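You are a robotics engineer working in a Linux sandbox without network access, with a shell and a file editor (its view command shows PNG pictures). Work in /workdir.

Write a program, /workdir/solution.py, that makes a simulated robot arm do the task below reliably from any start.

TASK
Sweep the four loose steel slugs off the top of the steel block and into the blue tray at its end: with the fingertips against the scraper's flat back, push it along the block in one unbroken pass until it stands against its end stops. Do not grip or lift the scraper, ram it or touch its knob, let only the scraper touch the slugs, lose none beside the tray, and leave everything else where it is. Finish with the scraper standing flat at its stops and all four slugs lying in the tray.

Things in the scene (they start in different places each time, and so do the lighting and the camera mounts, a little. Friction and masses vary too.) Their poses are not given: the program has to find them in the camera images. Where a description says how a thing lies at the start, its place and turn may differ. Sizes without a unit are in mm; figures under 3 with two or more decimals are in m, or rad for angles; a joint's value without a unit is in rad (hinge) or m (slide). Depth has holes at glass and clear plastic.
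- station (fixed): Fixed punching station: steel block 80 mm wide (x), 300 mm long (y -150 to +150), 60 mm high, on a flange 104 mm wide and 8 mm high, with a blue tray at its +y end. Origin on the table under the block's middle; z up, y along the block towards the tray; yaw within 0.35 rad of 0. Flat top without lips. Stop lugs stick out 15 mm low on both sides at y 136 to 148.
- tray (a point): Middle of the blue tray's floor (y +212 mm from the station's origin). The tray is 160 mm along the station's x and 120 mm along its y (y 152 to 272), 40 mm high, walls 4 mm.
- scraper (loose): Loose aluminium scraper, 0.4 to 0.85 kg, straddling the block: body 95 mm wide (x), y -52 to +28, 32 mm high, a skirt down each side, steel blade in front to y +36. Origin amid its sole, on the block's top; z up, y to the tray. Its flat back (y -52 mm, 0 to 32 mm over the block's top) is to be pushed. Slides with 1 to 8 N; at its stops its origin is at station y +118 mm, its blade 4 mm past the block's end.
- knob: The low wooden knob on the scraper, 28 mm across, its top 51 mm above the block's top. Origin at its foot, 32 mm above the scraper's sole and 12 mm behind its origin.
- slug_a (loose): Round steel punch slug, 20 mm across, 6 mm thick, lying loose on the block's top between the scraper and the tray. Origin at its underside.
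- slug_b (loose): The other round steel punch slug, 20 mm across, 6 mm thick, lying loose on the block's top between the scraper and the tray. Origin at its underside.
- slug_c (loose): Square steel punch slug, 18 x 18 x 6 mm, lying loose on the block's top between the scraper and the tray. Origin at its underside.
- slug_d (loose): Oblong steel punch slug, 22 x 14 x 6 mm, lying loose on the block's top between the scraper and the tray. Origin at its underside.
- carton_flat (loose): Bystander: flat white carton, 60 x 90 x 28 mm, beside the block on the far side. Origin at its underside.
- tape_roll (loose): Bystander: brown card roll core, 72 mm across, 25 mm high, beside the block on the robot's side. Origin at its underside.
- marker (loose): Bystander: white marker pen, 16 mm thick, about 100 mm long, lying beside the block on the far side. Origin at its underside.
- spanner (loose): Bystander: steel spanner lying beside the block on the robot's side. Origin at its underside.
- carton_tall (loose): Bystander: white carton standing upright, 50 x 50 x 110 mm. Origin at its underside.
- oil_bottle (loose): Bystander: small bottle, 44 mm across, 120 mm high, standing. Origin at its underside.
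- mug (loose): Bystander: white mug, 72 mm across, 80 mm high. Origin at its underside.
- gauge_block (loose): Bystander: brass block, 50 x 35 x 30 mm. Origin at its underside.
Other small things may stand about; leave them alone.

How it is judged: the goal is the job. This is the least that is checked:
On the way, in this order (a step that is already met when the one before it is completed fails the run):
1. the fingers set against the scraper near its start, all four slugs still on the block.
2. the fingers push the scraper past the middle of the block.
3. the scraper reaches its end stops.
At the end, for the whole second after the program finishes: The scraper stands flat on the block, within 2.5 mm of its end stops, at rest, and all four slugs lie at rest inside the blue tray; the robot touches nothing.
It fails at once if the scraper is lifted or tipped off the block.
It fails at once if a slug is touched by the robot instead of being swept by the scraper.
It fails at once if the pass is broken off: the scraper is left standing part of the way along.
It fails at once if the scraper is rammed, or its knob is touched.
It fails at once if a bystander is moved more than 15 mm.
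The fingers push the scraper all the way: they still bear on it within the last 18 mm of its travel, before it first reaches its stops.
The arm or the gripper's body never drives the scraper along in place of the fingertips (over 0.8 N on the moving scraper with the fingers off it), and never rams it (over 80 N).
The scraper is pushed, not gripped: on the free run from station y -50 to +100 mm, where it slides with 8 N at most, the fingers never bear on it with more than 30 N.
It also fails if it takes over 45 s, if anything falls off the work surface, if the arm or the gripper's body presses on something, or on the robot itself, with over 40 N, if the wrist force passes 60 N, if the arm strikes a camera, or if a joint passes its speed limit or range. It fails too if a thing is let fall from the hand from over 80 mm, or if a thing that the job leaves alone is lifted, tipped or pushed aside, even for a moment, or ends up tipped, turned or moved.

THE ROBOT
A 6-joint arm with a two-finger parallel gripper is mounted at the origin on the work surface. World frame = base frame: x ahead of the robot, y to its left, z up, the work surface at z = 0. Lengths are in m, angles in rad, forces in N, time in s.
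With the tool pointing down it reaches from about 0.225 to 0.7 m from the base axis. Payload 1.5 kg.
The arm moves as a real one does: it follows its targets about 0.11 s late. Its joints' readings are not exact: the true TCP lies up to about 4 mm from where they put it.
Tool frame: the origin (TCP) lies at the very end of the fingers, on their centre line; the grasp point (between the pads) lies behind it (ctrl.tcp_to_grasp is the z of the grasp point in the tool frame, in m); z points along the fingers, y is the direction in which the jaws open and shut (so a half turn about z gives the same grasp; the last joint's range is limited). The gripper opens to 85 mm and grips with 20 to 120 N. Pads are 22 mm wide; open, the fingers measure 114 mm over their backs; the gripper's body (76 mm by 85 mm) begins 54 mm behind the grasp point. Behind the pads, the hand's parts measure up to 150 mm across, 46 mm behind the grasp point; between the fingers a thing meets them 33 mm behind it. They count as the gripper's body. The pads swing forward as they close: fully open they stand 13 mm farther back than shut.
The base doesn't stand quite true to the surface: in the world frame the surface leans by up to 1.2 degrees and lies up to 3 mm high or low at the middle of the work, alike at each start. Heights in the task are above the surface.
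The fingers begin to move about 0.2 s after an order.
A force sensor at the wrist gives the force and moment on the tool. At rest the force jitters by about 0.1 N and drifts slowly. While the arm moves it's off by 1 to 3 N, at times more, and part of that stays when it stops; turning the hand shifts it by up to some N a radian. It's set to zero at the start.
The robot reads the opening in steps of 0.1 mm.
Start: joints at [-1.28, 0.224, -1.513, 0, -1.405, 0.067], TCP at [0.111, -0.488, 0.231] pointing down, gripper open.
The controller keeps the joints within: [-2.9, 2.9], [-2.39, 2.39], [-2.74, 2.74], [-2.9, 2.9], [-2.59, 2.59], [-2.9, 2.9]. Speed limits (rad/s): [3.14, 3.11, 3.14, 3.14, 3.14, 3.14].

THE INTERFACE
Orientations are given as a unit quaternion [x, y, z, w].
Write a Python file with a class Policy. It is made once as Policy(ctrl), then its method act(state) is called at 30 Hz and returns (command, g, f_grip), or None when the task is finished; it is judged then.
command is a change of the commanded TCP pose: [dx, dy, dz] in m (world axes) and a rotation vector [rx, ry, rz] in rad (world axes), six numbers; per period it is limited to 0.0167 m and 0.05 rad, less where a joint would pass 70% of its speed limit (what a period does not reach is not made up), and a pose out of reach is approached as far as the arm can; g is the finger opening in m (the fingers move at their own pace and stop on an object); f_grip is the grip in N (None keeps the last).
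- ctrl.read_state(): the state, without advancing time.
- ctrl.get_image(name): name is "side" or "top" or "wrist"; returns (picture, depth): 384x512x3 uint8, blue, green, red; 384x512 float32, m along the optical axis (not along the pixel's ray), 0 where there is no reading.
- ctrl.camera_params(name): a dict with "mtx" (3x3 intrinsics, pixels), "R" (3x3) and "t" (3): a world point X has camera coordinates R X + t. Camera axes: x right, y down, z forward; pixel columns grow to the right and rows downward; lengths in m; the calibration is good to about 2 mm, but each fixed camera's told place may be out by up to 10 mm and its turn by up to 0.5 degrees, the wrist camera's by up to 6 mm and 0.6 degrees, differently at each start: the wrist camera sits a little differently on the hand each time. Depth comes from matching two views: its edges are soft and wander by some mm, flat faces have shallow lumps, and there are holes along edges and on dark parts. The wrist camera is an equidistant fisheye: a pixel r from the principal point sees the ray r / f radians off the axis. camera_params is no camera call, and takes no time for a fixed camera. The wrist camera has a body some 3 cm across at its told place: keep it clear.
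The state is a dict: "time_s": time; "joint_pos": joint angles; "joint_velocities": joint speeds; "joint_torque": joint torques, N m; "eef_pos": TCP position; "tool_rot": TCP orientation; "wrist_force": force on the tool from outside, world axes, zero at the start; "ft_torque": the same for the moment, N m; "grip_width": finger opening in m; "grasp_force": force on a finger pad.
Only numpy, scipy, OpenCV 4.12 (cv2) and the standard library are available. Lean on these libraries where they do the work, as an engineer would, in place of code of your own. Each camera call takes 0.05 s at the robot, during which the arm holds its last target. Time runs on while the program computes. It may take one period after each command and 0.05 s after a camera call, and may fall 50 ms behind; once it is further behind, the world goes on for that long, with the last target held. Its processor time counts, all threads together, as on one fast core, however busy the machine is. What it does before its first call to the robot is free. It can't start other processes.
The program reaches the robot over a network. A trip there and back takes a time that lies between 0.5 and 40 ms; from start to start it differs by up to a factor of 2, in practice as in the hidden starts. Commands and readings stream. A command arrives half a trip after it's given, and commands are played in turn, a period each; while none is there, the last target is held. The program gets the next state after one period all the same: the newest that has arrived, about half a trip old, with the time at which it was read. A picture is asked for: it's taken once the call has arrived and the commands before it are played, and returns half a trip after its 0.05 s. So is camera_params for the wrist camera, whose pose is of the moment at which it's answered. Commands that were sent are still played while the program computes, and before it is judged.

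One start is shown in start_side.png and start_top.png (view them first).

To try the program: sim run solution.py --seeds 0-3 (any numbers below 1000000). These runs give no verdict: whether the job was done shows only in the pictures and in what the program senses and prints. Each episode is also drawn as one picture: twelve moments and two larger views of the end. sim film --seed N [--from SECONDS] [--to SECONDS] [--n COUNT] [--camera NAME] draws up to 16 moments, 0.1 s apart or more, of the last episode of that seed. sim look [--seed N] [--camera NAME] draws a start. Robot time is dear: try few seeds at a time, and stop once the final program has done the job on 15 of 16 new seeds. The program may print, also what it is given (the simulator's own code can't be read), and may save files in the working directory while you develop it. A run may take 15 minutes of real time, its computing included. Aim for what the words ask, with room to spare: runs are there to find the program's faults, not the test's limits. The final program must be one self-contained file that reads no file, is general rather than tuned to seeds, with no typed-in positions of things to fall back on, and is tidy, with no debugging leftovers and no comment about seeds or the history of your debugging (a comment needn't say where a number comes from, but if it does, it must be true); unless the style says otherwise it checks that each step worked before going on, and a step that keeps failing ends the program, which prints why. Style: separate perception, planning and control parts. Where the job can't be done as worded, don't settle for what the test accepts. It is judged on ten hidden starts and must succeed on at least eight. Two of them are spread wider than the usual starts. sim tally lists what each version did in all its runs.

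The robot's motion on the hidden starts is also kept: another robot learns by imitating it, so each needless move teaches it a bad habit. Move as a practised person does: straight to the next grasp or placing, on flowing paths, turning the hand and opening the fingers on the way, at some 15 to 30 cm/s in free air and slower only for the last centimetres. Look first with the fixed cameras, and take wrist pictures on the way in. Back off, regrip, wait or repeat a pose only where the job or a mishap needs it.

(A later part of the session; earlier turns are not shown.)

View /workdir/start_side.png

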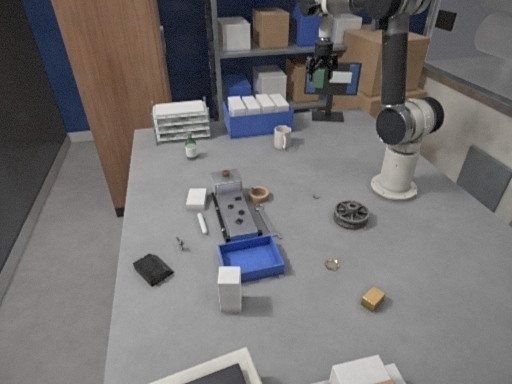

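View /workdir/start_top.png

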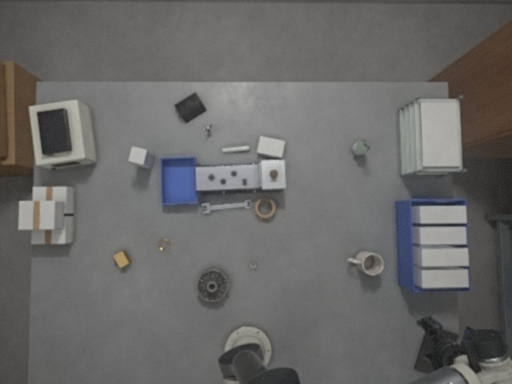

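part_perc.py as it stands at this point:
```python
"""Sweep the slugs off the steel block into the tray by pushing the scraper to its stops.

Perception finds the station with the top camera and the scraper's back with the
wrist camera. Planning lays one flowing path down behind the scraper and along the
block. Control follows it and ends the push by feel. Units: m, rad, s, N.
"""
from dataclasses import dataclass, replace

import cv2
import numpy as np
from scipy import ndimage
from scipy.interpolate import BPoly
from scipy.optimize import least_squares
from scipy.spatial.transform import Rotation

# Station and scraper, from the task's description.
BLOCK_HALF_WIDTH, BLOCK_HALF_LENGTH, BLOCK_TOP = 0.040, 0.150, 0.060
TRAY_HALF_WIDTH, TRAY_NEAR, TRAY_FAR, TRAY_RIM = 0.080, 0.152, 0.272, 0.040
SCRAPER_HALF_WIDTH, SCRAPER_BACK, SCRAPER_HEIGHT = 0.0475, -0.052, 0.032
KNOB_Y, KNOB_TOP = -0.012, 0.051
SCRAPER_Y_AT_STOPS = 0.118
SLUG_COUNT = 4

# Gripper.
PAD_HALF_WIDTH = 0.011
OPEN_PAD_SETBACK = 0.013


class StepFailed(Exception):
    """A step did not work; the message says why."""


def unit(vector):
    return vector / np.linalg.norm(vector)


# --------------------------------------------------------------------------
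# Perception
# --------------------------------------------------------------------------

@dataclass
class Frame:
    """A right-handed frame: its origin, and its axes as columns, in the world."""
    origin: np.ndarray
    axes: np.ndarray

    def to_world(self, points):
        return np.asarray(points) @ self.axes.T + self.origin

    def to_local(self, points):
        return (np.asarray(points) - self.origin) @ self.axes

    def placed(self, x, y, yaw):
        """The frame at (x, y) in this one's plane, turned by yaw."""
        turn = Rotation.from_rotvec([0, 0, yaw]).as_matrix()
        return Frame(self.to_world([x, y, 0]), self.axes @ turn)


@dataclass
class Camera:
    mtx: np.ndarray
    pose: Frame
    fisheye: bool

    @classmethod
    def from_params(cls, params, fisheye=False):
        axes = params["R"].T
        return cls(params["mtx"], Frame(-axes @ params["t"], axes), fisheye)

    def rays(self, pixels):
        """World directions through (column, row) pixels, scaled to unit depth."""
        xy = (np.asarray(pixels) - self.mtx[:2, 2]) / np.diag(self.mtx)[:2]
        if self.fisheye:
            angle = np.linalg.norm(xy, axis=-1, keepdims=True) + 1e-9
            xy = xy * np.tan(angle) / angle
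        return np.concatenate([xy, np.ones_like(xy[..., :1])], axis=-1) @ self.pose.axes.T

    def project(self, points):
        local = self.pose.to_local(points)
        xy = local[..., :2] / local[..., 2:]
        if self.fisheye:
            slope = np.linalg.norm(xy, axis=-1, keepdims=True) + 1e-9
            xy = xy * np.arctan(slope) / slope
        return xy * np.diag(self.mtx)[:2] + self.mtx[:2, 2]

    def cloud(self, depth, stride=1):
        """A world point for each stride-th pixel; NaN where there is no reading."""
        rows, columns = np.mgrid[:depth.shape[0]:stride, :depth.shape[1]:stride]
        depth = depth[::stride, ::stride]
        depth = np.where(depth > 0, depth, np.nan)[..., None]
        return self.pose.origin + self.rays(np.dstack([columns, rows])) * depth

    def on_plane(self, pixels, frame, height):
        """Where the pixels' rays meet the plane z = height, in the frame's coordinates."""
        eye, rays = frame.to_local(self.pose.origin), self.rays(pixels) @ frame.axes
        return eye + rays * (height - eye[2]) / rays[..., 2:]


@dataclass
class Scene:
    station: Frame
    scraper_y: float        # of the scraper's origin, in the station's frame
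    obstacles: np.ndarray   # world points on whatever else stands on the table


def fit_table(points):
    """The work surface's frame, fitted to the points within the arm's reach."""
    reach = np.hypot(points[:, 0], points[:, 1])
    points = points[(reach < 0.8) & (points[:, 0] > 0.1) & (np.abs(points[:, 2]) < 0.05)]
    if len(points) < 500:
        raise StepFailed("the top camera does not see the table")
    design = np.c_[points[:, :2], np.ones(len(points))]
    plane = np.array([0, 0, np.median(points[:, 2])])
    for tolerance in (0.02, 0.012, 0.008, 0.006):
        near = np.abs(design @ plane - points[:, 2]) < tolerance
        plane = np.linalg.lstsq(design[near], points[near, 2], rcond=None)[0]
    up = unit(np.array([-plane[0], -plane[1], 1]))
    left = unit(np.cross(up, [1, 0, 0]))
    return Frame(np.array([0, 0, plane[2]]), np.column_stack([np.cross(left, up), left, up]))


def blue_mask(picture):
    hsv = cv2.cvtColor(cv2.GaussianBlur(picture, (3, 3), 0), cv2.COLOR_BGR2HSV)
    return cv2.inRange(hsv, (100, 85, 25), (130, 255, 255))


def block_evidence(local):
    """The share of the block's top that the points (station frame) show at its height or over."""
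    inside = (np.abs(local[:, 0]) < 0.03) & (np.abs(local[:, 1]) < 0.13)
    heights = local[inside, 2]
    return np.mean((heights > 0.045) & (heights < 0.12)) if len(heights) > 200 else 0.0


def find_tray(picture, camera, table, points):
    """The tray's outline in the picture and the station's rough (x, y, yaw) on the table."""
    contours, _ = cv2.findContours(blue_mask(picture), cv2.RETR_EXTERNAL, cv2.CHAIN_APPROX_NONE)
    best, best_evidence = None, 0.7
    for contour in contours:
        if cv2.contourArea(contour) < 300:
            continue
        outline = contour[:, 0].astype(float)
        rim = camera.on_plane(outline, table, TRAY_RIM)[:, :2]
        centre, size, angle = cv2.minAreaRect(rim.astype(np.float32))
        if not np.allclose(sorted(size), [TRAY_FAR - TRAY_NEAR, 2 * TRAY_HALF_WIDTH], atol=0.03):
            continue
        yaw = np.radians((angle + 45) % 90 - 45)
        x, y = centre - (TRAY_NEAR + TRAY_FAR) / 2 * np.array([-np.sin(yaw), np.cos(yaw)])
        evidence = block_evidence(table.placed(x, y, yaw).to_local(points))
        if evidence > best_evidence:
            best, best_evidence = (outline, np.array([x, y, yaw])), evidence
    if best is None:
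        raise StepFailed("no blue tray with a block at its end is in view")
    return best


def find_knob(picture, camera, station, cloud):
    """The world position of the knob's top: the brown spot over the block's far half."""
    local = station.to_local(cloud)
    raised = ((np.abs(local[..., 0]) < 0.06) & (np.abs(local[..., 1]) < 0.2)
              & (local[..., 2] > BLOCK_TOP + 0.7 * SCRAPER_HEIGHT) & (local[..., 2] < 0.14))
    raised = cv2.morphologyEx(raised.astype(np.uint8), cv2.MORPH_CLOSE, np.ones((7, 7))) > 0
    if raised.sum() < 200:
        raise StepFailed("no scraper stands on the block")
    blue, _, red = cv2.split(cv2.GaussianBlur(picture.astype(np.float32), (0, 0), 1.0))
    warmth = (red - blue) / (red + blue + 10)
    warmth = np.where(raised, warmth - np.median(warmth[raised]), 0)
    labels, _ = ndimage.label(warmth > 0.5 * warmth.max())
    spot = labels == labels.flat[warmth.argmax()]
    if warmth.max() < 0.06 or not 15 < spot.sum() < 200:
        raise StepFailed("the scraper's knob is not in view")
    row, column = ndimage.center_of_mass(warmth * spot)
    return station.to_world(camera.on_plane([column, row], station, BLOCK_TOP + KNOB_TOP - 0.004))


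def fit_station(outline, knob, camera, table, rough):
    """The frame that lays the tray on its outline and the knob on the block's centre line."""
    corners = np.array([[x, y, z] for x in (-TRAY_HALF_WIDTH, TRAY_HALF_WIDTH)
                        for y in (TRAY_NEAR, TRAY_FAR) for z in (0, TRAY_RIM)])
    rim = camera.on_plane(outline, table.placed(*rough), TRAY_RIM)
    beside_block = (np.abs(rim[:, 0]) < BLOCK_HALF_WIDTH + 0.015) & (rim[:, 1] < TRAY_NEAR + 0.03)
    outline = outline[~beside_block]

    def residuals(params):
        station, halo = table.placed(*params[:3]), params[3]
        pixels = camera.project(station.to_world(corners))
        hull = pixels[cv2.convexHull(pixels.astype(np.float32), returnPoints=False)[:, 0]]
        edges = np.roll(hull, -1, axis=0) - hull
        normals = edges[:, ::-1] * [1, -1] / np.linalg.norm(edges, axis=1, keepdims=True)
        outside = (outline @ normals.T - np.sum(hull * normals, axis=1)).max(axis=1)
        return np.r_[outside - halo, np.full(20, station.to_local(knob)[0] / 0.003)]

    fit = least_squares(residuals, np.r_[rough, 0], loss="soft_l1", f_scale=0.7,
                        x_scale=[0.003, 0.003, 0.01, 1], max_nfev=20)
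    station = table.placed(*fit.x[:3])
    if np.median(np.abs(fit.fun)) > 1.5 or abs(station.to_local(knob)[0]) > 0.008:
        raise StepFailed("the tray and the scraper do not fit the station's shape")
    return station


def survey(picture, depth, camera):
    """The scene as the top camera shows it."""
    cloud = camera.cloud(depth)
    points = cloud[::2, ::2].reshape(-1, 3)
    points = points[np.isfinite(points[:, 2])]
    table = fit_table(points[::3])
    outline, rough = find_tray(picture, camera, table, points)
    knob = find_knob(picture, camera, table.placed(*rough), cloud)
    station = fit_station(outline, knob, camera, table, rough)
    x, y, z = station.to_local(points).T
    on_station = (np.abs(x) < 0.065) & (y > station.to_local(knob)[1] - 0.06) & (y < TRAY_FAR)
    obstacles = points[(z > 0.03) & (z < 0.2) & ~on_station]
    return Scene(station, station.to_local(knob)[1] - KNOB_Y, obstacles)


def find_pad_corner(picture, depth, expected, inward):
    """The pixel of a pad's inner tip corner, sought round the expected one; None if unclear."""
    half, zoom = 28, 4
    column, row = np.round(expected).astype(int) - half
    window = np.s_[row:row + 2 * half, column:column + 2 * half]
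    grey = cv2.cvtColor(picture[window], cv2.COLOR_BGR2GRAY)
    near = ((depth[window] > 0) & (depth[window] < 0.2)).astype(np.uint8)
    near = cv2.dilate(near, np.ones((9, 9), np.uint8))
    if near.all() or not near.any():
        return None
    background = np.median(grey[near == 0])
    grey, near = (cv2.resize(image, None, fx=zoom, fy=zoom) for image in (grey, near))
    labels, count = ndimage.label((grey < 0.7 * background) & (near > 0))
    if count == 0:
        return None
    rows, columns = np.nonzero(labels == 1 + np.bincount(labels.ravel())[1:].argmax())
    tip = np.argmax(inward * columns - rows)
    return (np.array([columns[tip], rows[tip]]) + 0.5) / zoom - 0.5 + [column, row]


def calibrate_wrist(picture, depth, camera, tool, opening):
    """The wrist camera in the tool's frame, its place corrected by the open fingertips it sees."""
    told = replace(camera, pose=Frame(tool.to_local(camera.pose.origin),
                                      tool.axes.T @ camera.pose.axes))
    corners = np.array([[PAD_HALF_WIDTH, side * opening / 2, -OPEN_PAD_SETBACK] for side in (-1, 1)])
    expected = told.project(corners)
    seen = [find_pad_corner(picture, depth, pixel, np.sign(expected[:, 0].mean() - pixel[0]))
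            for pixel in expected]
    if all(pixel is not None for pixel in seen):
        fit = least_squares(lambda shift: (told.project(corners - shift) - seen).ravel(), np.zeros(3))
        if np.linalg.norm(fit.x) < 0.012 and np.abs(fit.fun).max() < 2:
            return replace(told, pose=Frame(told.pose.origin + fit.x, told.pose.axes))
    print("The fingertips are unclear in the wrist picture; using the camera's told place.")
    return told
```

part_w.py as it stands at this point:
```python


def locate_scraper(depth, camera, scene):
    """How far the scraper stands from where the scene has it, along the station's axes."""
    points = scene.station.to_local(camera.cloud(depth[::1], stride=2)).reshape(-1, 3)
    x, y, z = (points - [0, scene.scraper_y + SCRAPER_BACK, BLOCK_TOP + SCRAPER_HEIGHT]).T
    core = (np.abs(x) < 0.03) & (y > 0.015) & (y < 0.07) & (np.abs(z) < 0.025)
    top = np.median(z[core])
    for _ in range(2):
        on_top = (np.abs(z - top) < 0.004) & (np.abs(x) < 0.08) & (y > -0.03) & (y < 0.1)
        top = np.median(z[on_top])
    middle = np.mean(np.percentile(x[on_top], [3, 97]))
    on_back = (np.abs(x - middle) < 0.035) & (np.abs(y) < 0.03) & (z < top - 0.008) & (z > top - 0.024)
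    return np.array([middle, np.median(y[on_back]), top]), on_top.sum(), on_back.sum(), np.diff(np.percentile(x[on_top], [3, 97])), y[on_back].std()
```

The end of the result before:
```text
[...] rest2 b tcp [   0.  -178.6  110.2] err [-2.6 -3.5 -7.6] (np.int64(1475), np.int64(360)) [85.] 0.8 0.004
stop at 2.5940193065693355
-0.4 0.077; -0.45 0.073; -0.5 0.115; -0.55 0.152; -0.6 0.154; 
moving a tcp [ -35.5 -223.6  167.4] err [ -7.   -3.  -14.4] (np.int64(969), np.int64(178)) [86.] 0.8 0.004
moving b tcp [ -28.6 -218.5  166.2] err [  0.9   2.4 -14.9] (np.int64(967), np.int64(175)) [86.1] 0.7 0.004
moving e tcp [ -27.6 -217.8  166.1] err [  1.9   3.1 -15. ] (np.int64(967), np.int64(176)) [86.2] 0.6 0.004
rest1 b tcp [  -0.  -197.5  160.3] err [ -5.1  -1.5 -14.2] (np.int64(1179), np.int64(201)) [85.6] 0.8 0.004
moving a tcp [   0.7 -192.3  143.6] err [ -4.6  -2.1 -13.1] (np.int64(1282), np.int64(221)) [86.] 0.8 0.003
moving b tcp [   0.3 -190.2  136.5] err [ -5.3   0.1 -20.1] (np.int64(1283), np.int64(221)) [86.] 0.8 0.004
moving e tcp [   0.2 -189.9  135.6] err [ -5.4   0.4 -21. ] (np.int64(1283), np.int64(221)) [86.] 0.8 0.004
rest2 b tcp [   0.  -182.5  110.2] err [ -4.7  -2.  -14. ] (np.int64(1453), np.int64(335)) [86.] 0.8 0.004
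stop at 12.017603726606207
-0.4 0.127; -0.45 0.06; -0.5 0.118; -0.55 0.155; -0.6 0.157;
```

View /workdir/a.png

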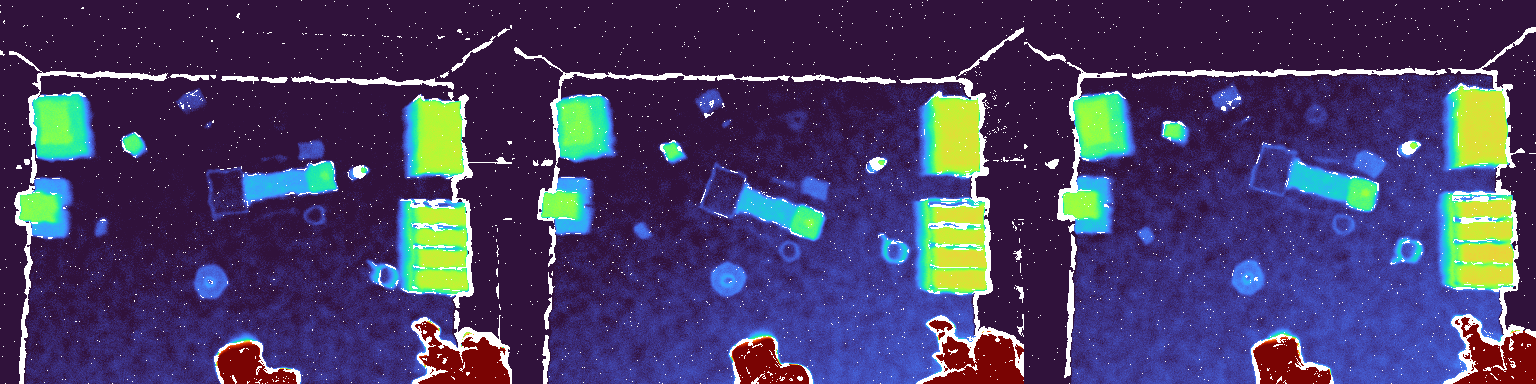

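```bash
cd /workdir; python3 - <<'E'
s=open('part_perc.py').read()
s=s.replace("    obstacles: np.ndarray   # world points on whatever else stands on the table\n","")
s=s.replace('''    x, y, z = station.to_local(points).T
    on_station = (np.abs(x) < 0.065) & (y > station.to_local(knob)[1] - 0.06) & (y < TRAY_FAR)
    obstacles = points[(z > 0.03) & (z < 0.2) & ~on_station]
    return Scene(station, station.to_local(knob)[1] - KNOB_Y, obstacles)''','''    return Scene(station, station.to_local(knob)[1] - KNOB_Y)''')
s=s.replace("from scipy.spatial.transform import Rotation\n","from scipy.spatial.transform import Rotation, Slerp\n")
s=s.replace('''OPEN_PAD_SETBACK = 0.013
''','''OPEN_PAD_SETBACK = 0.013
OPEN, PUSH_OPENING, GRIP_FORCE = 0.085, 0.030, 20.0

# Motion.
PERIOD, PICTURE_TIME = 1 / 30, 0.05
LEAN = np.radians(10)       # the fingers point a little forward, so that their tips lead
PUSH_HEIGHT = 0.014         # of the TCP over the block's top
LOOK_HEIGHT = 0.095         # of the TCP over its pushing height, for the wrist picture
FREE_SPEED, LOOK_SPEED, TOUCH_SPEED, PUSH_SPEED, SEAT_SPEED = 0.28, 0.16, 0.03, 0.11, 0.015
FREE_ACCELERATION, PUSH_ACCELERATION = 0.7, 0.3
TOUCH_MARGIN = 0.005        # slow for this far on either side of the expected touch
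SEAT_MARGIN = 0.003         # slow from this far before the expected stops
STOPS_TOLERANCE = 0.015     # the stops must be felt within this of where they are expected
SEAT_FORCE = 4.5            # rise over the sliding force that tells the stops
JAM_FORCE = 20.0
TRIES = 3
''')
s=s.replace('''    def placed(self''','''    def carry(self, inner):
        """A frame given in this one's coordinates, in the world's."""
        return Frame(self.to_world(inner.origin), self.axes @ inner.axes)

    def placed(self''')
s+='''

def locate_scraper(depth, camera, scene):
    """The world vector from where the scene has the scraper's back to where the wrist sees it."""
    points = scene.station.to_local(camera.cloud(depth, stride=2)).reshape(-1, 3)
    x, y, z = (points - [0, scene.scraper_y + SCRAPER_BACK, BLOCK_TOP + SCRAPER_HEIGHT]).T
    core = (np.abs(x) < 0.03) & (y > 0.015) & (y < 0.07) & (np.abs(z) < 0.03)
    if core.sum() < 100:
        raise StepFailed("the wrist camera does not see the scraper's top")
    on_top = (np.abs(z - np.median(z[core])) < 0.004) & (np.abs(x) < 0.08) & (y > -0.03) & (y < 0.1)
    top = np.median(z[on_top])
    left, right = np.percentile(x[on_top], [1, 99])
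    middle = (left + right) / 2
    on_back = ((np.abs(x - middle) < 0.035) & (np.abs(y) < 0.035)
               & (z < top - 0.008) & (z > top - 0.024))
    if abs(right - left - 2 * SCRAPER_HALF_WIDTH) > 0.025 or on_back.sum() < 40:
        raise StepFailed("what the wrist camera sees is not the scraper's shape")
    return scene.station.axes @ [middle, np.median(y[on_back]), top]


# --------------------------------------------------------------------------
# Planning
# --------------------------------------------------------------------------

def ease(share):
    share = np.clip(share, 0, 1)
    return share * share * (3 - 2 * share)


def bezier(control_points):
    return BPoly(np.array(control_points)[:, None, :], [0, 1])(np.linspace(0, 1, 400))


class Path:
    """A finely sampled curve with a speed limit along it, both looked up by arc length."""

    def __init__(self, points):
        self.points = points
        self.arc = np.r_[0, np.cumsum(np.linalg.norm(np.diff(points, axis=0), axis=1))]
        self.length = self.arc[-1]
        self.limit = np.full(len(points), FREE_SPEED)

    def slow(self, begin, end, speed, braking):
        """Keep to the speed between two arc lengths, braking in time for it."""
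        allowed = np.sqrt(speed ** 2 + 2 * braking * np.maximum(begin - self.arc, 0))
        self.limit = np.where(self.arc <= end, np.minimum(self.limit, allowed), self.limit)

    def point(self, arc):
        return np.array([np.interp(arc, self.arc, axis) for axis in self.points.T])

    def speed(self, arc):
        return np.interp(arc, self.arc, self.limit)


class Sweep:
    """One path from the hand's start, down behind the scraper and along to beyond its stops.

    It stays high until it is close behind the scraper, as tall things may stand there.
    """

    def __init__(self, scene, start, start_rotation):
        station = scene.station
        across, self.forward, self.up = station.axes.T
        lead = PAD_HALF_WIDTH * np.cos(LEAN)
        touch = station.to_world([0, scene.scraper_y + SCRAPER_BACK - lead, BLOCK_TOP + PUSH_HEIGHT])
        travel = SCRAPER_Y_AT_STOPS - scene.scraper_y

        behind = touch - 0.028 * self.forward
        over = behind + 0.145 * self.up
        lead_in = touch - TOUCH_MARGIN * self.forward
        approach = bezier([start, (start + 3 * over) / 4, over, over, behind, lead_in])
        push = np.linspace(lead_in, touch + (travel + STOPS_TOLERANCE) * self.forward, 400)
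        self.path = path = Path(np.vstack([approach, push[1:]]))

        heights = (path.points - touch) @ self.up
        self.look_arc = path.arc[heights > LOOK_HEIGHT][-1]
        self.level_arc = path.arc[heights > SCRAPER_HEIGHT - PUSH_HEIGHT][-1]
        self.touch_arc = path.arc[len(approach) - 1] + TOUCH_MARGIN
        self.stops_arc = self.touch_arc + travel
        path.slow(self.look_arc, self.touch_arc, LOOK_SPEED, FREE_ACCELERATION)
        path.slow(self.touch_arc - TOUCH_MARGIN, self.touch_arc + TOUCH_MARGIN,
                  TOUCH_SPEED, PUSH_ACCELERATION)
        path.slow(self.touch_arc, path.length, PUSH_SPEED, PUSH_ACCELERATION)
        path.slow(self.stops_arc - SEAT_MARGIN, path.length, SEAT_SPEED, PUSH_ACCELERATION)

        # Jaws across the block, wrist camera trailing.
        upright = Rotation.from_matrix(np.column_stack([-self.forward, -across, -self.up]))
        pushing = upright * Rotation.from_rotvec([0, -LEAN, 0])
        self.turn = Slerp([0, 1], Rotation.concatenate([start_rotation, pushing]))
        self.correction = np.zeros(3)

    def pose(self, arc):
        """The TCP's pose; the wrist camera's correction is in full once level with the scraper."""
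        share = ease((arc - self.look_arc) / (self.level_arc - self.look_arc))
        return self.path.point(arc) + share * self.correction, self.turn(ease(arc / self.look_arc))

    def withdrawal(self, start):
        """Straight back off the scraper, curving upward."""
        back = start - 0.03 * self.forward
        path = Path(bezier([start, back, back - 0.015 * self.forward + 0.06 * self.up]))
        path.slow(path.length, path.length, 0.02, FREE_ACCELERATION)
        return path


# --------------------------------------------------------------------------
# Control
# --------------------------------------------------------------------------

def tool_frame(state):
    return Frame(np.array(state["eef_pos"]), Rotation.from_quat(state["tool_rot"]).as_matrix())


class Policy:
    """Runs the job as a generator that yields one command a period."""

    def __init__(self, ctrl):
        self.ctrl = ctrl
        self.state = ctrl.read_state()
        self.position = np.array(self.state["eef_pos"])
        self.rotation = Rotation.from_quat(self.state["tool_rot"])
        self.opening = OPEN
        self.arc = self.speed = 0.0
        self.commands = self.run()

    def act(self, state):
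        self.state = state
        return next(self.commands, None)

    def run(self):
        try:
            top_camera = Camera.from_params(self.ctrl.camera_params("top"))
            scene = yield from self.retry(lambda: survey(*self.ctrl.get_image("top"), top_camera))
            wrist_camera = self.calibrated_wrist_camera()
            sweep = Sweep(scene, self.position, self.rotation)
            yield from self.approach(sweep, sweep.look_arc)
            sweep.correction = yield from self.retry(lambda: self.look(wrist_camera, scene))
            self.opening = PUSH_OPENING
            yield from self.approach(sweep, sweep.touch_arc - TOUCH_MARGIN)
            fault = yield from self.push(sweep)
            yield from self.withdraw(sweep)
            if fault:
                raise StepFailed(fault)
        except StepFailed as failure:
            print(f"Stopped: {failure}.")

    def command(self, position, rotation):
        change = np.r_[position - self.position, (rotation * self.rotation.inv()).as_rotvec()]
        self.position, self.rotation = position, rotation
        return change, self.opening, GRIP_FORCE

    def hold(self, duration):
        self.speed = 0.0
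        for _ in range(round(duration / PERIOD)):
            yield self.command(self.position, self.rotation)

    def advance(self, path, acceleration):
        """Move the arc length on by one period, within the path's speed limit."""
        ahead = self.arc + self.speed * PERIOD / 2
        self.speed = min(self.speed + acceleration * PERIOD, path.speed(ahead))
        self.arc = min(self.arc + self.speed * PERIOD, path.length)

    def retry(self, observe):
        """The observation's result; if it fails, the arm stands still and tries again."""
        for _ in range(TRIES - 1):
            try:
                return observe()
            except StepFailed as failure:
                print(f"Looking again: {failure}.")
                yield from self.hold(0.3)
        return observe()

    def calibrated_wrist_camera(self):
        camera = Camera.from_params(self.ctrl.camera_params("wrist"), fisheye=True)
        state = self.ctrl.read_state()
        return calibrate_wrist(*self.ctrl.get_image("wrist"), camera, tool_frame(state),
                               state["grip_width"])

    def look(self, wrist_camera, scene):
        """Locate the scraper on the move, with the hand's pose at the start of the exposure."""
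        before = self.ctrl.read_state()
        _, depth = self.ctrl.get_image("wrist")
        after = self.ctrl.read_state()
        share = 1 - PICTURE_TIME / max(after["time_s"] - before["time_s"], PICTURE_TIME)
        tool = tool_frame(before)
        tool.origin += share * (after["eef_pos"] - tool.origin)
        return locate_scraper(depth, replace(wrist_camera, pose=tool.carry(wrist_camera.pose)), scene)

    def approach(self, sweep, end_arc):
        while self.arc < end_arc:
            if np.linalg.norm(self.state["wrist_force"]) > JAM_FORCE:
                yield self.command(np.array(self.state["eef_pos"]), self.rotation)
                raise StepFailed("the hand met something on its way to the scraper")
            self.advance(sweep.path, FREE_ACCELERATION)
            yield self.command(*sweep.pose(self.arc))

    def push(self, sweep):
        """Push until the stops are felt; returns what went wrong, or None."""
        stops = sweep.pose(sweep.stops_arc)[0]
        sliding, firm = [], 0
        while self.arc < sweep.path.length:
            to_go = (stops - self.state["eef_pos"]) @ sweep.forward
            resistance = -self.state["wrist_force"] @ sweep.forward
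            if to_go > STOPS_TOLERANCE:
                sliding.append(resistance)
                if np.linalg.norm(self.state["wrist_force"]) > JAM_FORCE:
                    return f"the scraper jammed {to_go * 1000:.0f} mm short of its stops"
            else:
                firm = firm + 1 if resistance > np.median(sliding[-15:]) + SEAT_FORCE else 0
                if firm == 2:
                    return None
            self.advance(sweep.path, PUSH_ACCELERATION)
            yield self.command(*sweep.pose(self.arc))
        return "the scraper's stops were not felt where they should be"

    def withdraw(self, sweep):
        path = sweep.withdrawal(self.position)
        self.arc = self.speed = 0.0
        while self.arc < path.length:
            self.advance(path, FREE_ACCELERATION)
            yield self.command(path.point(self.arc), self.rotation)
'''
open('solution.py','w').write(s)
E
cat > log_tail.py <<'E'

import pickle,time
_P=Policy
class Policy(_P):
    def __init__(s,c):
        s.log={'st':[],'cmd':[],'im':[],'arc':[]}
        class W:
            def __getattr__(w,n): return getattr(c,n)
            def get_image(w,n):
                r=c.get_image(n); s.log['im'].append((n,r,s.state)); return r
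        s.c0=c; super().__init__(W())
    def look(s,w,sc):
        s.log['scene']=(sc.station.origin,sc.station.axes,sc.scraper_y); s.log['wc']=(w.mtx,w.pose.origin,w.pose.axes)
        return super().look(w,sc)
    def push(s,sw):
        s.log['sw']=dict(corr=sw.correction,touch=sw.pose(sw.touch_arc)[0],stops=sw.pose(sw.stops_arc)[0],k0=len(s.log['st']))
        r=yield from super().push(sw)
        s.log['sw']['k1']=len(s.log['st'])
        A=s.log['scene'][1]
        print('st',s.log['scene'][0].round(3),'yaw %.2f'%np.arctan2(A[1,0],A[0,0]),'corr',(sw.correction@A*1e3).round(1),'felt at %.1f'%((s.state['eef_pos']-s.log['sw']['stops'])@sw.forward*1e3))
        return r
    def act(s,st):
        s.log['st'].append(st); r=super().act(st); s.log['cmd'].append(s.position.copy())
        if r is None:
            s.log['end']={n:(s.c0.get_image(n),s.c0.camera_params(n)) for n in ('top','side','wrist')}
            pickle.dump(s.log,open('data/r_%d.pkl'%time.time_ns(),'wb'))
        return r
E
cat > v6.py <<'E'
from solution import *
import pickle,glob,sys
np.set_printoptions(precision=1,suppress=True,linewidth=200)
fs=sorted(glob.glob('data/r_*'))[-int(sys.argv[1]):]
rows=[]
for f in fs:
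    d=pickle.load(open(f,'rb')); S=Frame(*d['scene'][:2]); sw=d['sw']; st=d['st']
    t=np.array([s['time_s'] for s in st]);P=np.array([s['eef_pos'] for s in st]);F=np.array([s['wrist_force'] for s in st])@S.axes
    L=(P-sw['touch'])@S.axes*1e3; v=np.linalg.norm(np.diff(P,axis=0),axis=1)/np.diff(t); G=np.array([s['grip_width'] for s in st])
    k=np.argmax(L[:,1]*(L[:,2]<5)>0.01); trav=(sw['stops']-sw['touch'])@S.axes[:,1]*1e3
    print(S.origin.round(3)*1e3,'grip at touch',G[k],'slide',np.median(-F[k+10:sw['k1']-15,1]).round(1),'Fmax',abs(F).max(0),'maxY-stop',(L[:,1].max()-trav).round(1))
    g=np.full((300,640,3),255,np.uint8)
    for y in range(0,300,50): cv2.line(g,(0,y),(640,y),(220,220,220))
    def pl(x,y,c): cv2.polylines(g,[np.c_[x,y].astype(np.int32)],False,c,1)
    pl(t[1:]*80,250-v*800,(255,0,0));pl(t*80,250+F[:,1]*10,(0,0,255));pl(t*80,250-G*1000,(0,150,0));pl(t*80,250-L[:,2],(0,0,0))
    r=[g,cv2.resize([i for i in d['im'] if i[0]=='wrist'][1][1][0],(400,300))]
    for n in('top','side'):
        (im,_),p=d['end'][n]; u,w=Camera.from_params(p).project(S.to_world([0,.17,.03])).astype(int)
        r.append(cv2.resize(im[w-45:w+45,u-60:u+60],(400,300),interpolation=cv2.INTER_CUBIC))
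    rows.append(np.hstack(r))
cv2.imwrite('a.png',np.vstack(rows))
E
cat solution.py log_tail.py > dbg.py; sim run dbg.py --seeds 1-4; python3 v6.py 4
```

View /workdir/a.png

```text
seed 1: ran (8.29 s)
  peaks (forces smoothed over 0.04 s; joint_speed as a share of its limit): {'wrist_N': 10.78, 'joint_speed': 0.25}
  printed:
    st [ 0.563 -0.133 -0.002] yaw 0.15 corr [  4.  -10.9  -2.1] felt at 4.7
seed 2: ran (7.78 s)
  peaks (forces smoothed over 0.04 s; joint_speed as a share of its limit): {'wrist_N': 11.81, 'joint_speed': 0.29}
  printed:
    st [ 0.541 -0.167  0.01 ] yaw -0.29 corr [ -5.3  -2.8 -14. ] felt at 3.7
seed 3: ran (7.92 s)
  peaks (forces smoothed over 0.04 s; joint_speed as a share of its limit): {'wrist_N': 13.49, 'joint_speed': 0.19}
  printed:
    st [ 0.487 -0.017  0.004] yaw 0.18 corr [ 1.   8.4 -9. ] felt at 0.8
seed 4: ran (8.33 s)
  peaks (forces smoothed over 0.04 s; joint_speed as a share of its limit): {'wrist_N': 11.82, 'joint_speed': 0.18}
  printed:
    st [ 0.548 -0.006 -0.006] yaw 0.22 corr [ 2.8 -3.2  1.8] felt at 2.1
seed 1 drawn, picture: /workdir/pics/film_13_1.png
seed 2 drawn, picture: /workdir/pics/film_13_2.png
seed 3 drawn, picture: /workdir/pics/film_13_3.png
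seed 4 drawn, picture: /workdir/pics/film_13_4.png
4 run
[ 563. -133.   -2.] grip at touch 0.030056 slide 1.1 Fmax [ 2.5 10.9  2.7] maxY-stop 4.9
[487. -17.   4.] grip at touch 0.030056 slide 1.8 Fmax [ 1.7 15.   2.3] maxY-stop 0.9
[548.  -6.  -6.] grip at touch 0.030056 slide 0.8 Fmax [ 1.8 12.1  2.3] maxY-stop 2.3
[ 541. -167.   10.] grip at touch 0.030056 slide 1.3 Fmax [ 1.7 12.5  2.4] maxY-stop 3.9
```

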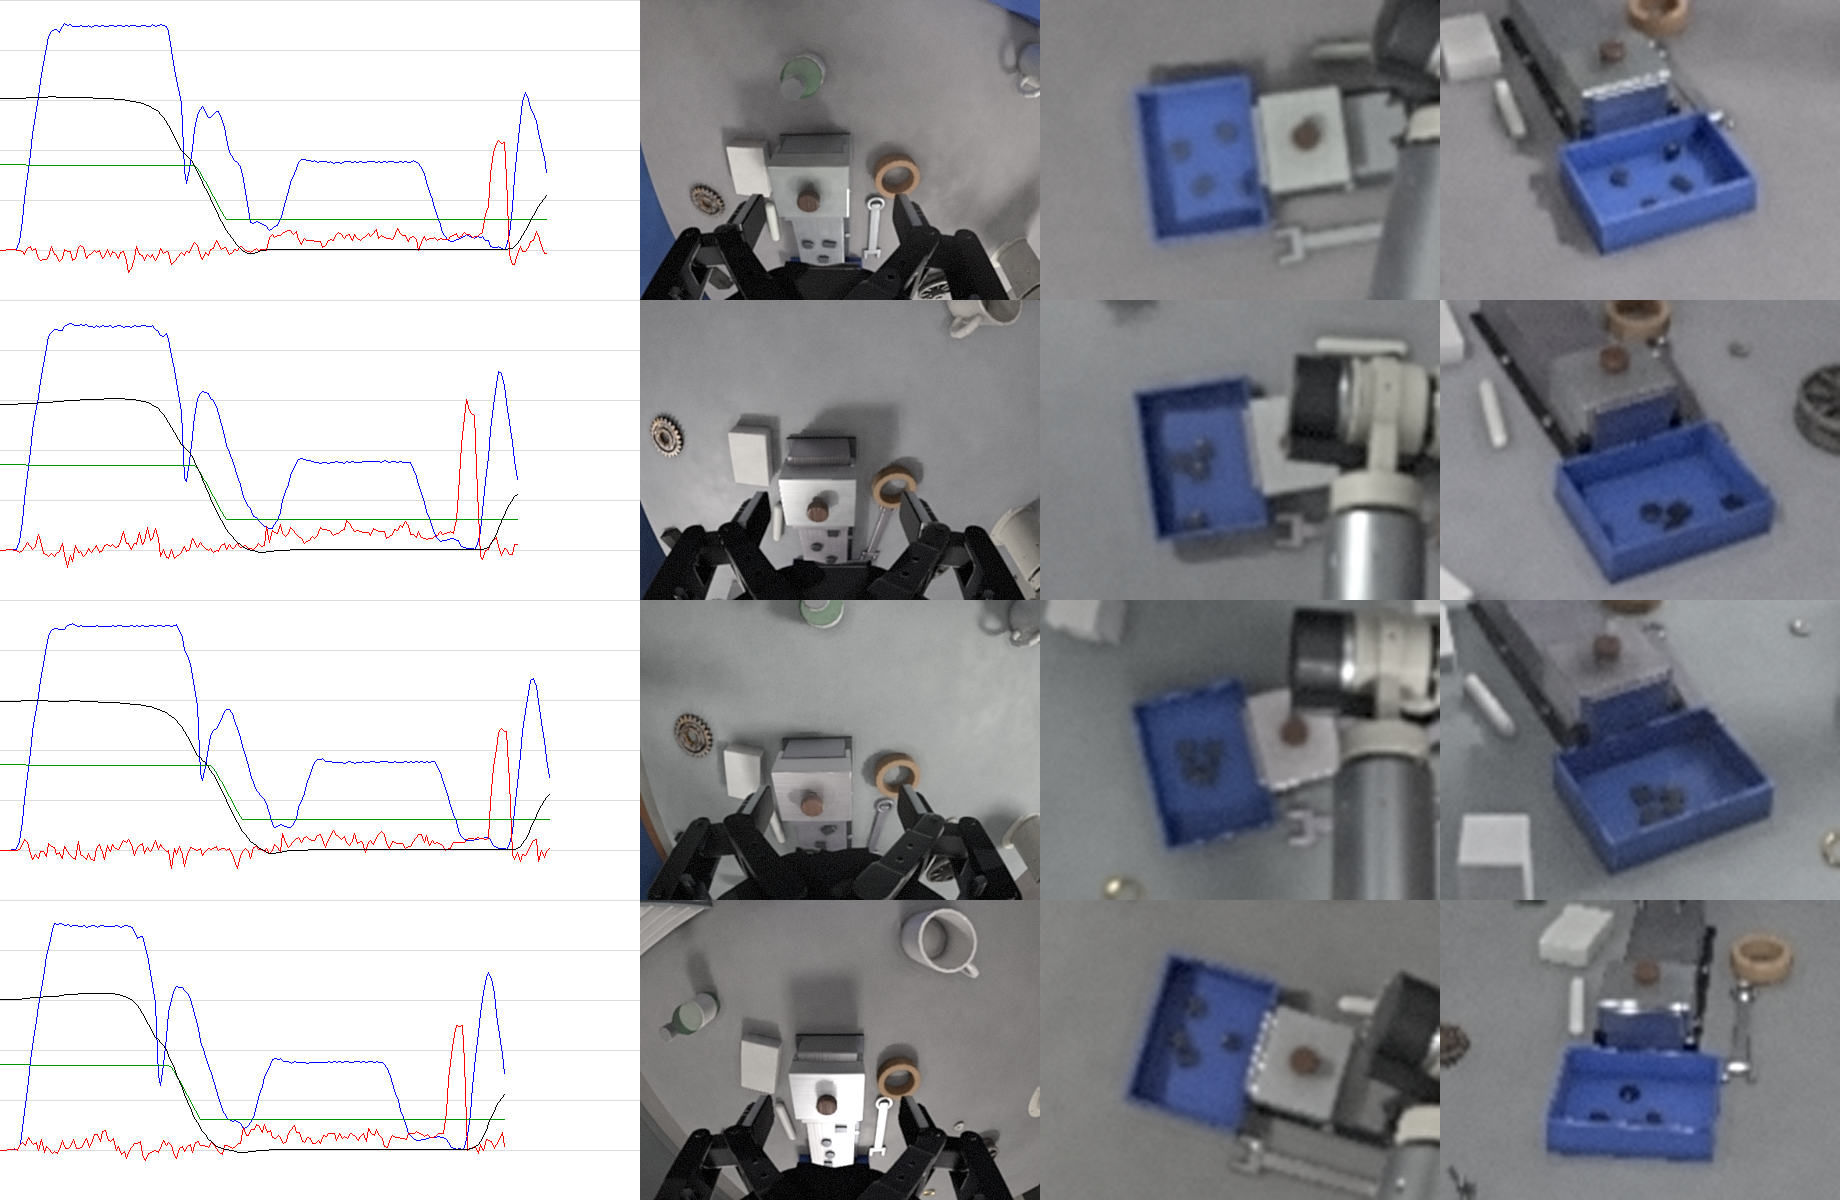

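```bash
cd /workdir; cat > v7.py <<'E'
from solution import *
import pickle,glob
def tray(im,cam,S):
    x,y=np.meshgrid(np.arange(-.074,.0741,.002),np.arange(.160,.2661,.002))
    px=cam.project(S.to_world(np.dstack([x,y,np.full_like(x,.015)]))).astype(np.float32)
    return cv2.GaussianBlur(cv2.remap(im,px,None,cv2.INTER_LINEAR).astype(np.float32),(0,0),1.5)
rows=[]
for f in sorted(glob.glob('data/[qr]_*')):
    d=pickle.load(open(f,'rb')); S=Frame(*d['scene'][:2]); (im,_),p=d['end']['top']; cam=Camera.from_params(p)
    im0=d['top'][0][0] if 'top' in d else d['im'][0][1][0]
    a,b=tray(im,cam,S),tray(im0,cam,S)
    sat=lambda a:(a[...,0]-a[...,2])/(a[...,0]+a[...,2])
    loss=1-sat(a)/sat(b); dB=1-a[...,0]/b[...,0]
    m=loss>.2
    print(f,loss.max().round(2),[(int((loss>t).sum()*4)) for t in(.15,.2,.3)],(loss>.5*np.percentile(loss,99)).sum()*4,np.median(loss).round(3))
    rows.append(np.vstack([cv2.resize(np.clip(q,0,255).astype(np.uint8),None,fx=3,fy=3) for q in (a,b,np.dstack([loss*300]*3),np.dstack([dB*300]*3))]))
cv2.imwrite('a.png',np.hstack(rows))
for f in sorted(glob.glob('data/p_*')):
    d=pickle.load(open(f,'rb'));cam=Camera.from_params(d['top_p']);S=survey(*d['top'],cam).station
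    a,b=tray(d['top'][0],cam,S),tray(d['top2'][0],cam,S); print(abs(a-b).max((0,1)),(a-b).mean())
E
python3 v7.py; sim film --seed 3 --from 5.5 --to 6.4 --n 9 --camera wrist
```

View /workdir/a.png

```text
data/q_1799224530581891000.pkl 0.46 [1904, 1336, 528] 1412 0.02
data/q_1799224531683000098.pkl 0.58 [2944, 2460, 1684] 1876 0.019
data/q_1799224533148339096.pkl 0.44 [1272, 628, 296] 776 0.017
data/r_1799224872682424049.pkl 0.31 [956, 524, 20] 1228 0.02
data/r_1799224872950723181.pkl 0.66 [3228, 2544, 1616] 1488 0.028
data/r_1799224873437655719.pkl 0.61 [3236, 2528, 1380] 1568 0.042
data/r_1799224874050419458.pkl 0.47 [1912, 1284, 552] 1400 0.021
[3.1556778 3.4922752 3.0393372] 0.010223617
[3.0132828 2.6096916 2.8275871] -0.111206725
[2.8573074 3.1902733 2.8166008] 0.06130839
[4.2962646 4.8586597 4.536703 ] 0.052442867
[3.3586655 3.2559776 3.9981384] -0.0019590578
[3.123352  3.167389  3.2013206] -0.001318831
picture: /workdir/pics/part_0_3.png
```

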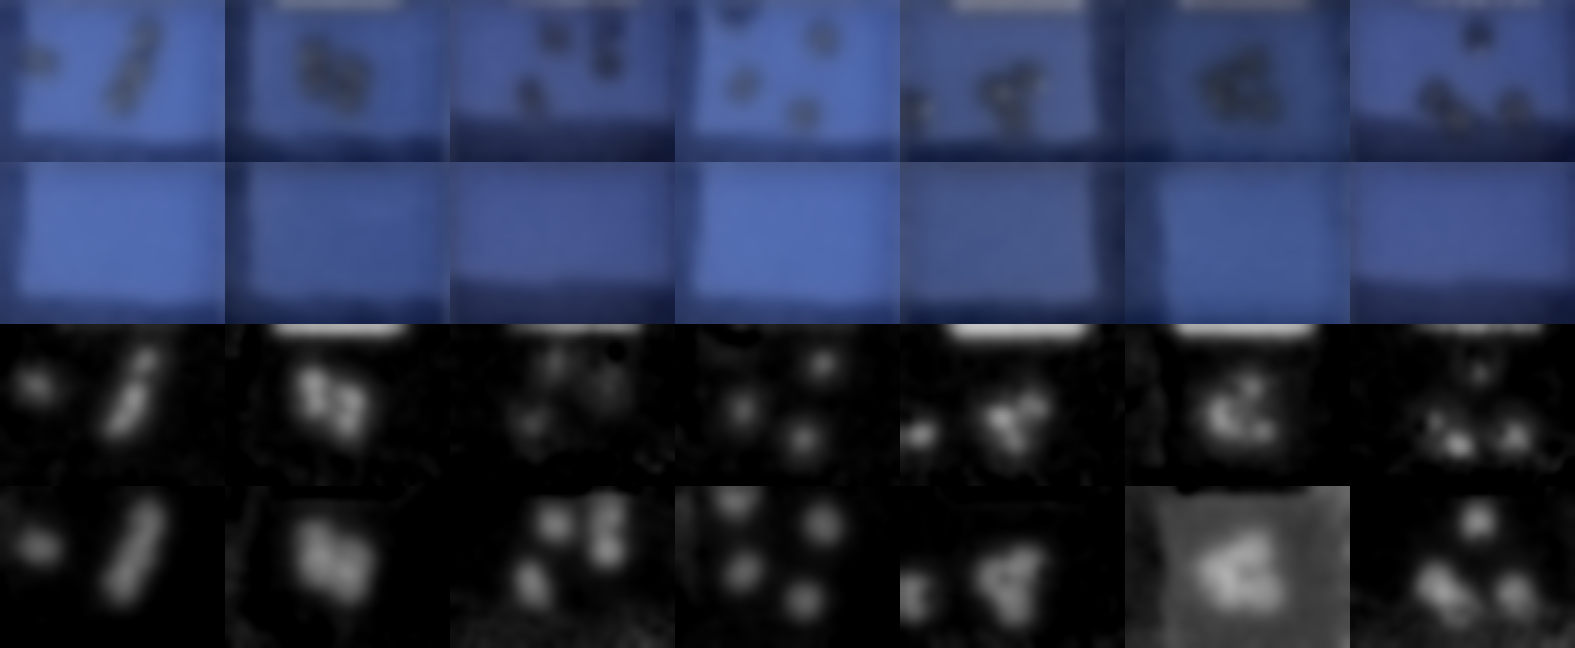

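View /workdir/pics/part_0_3.png

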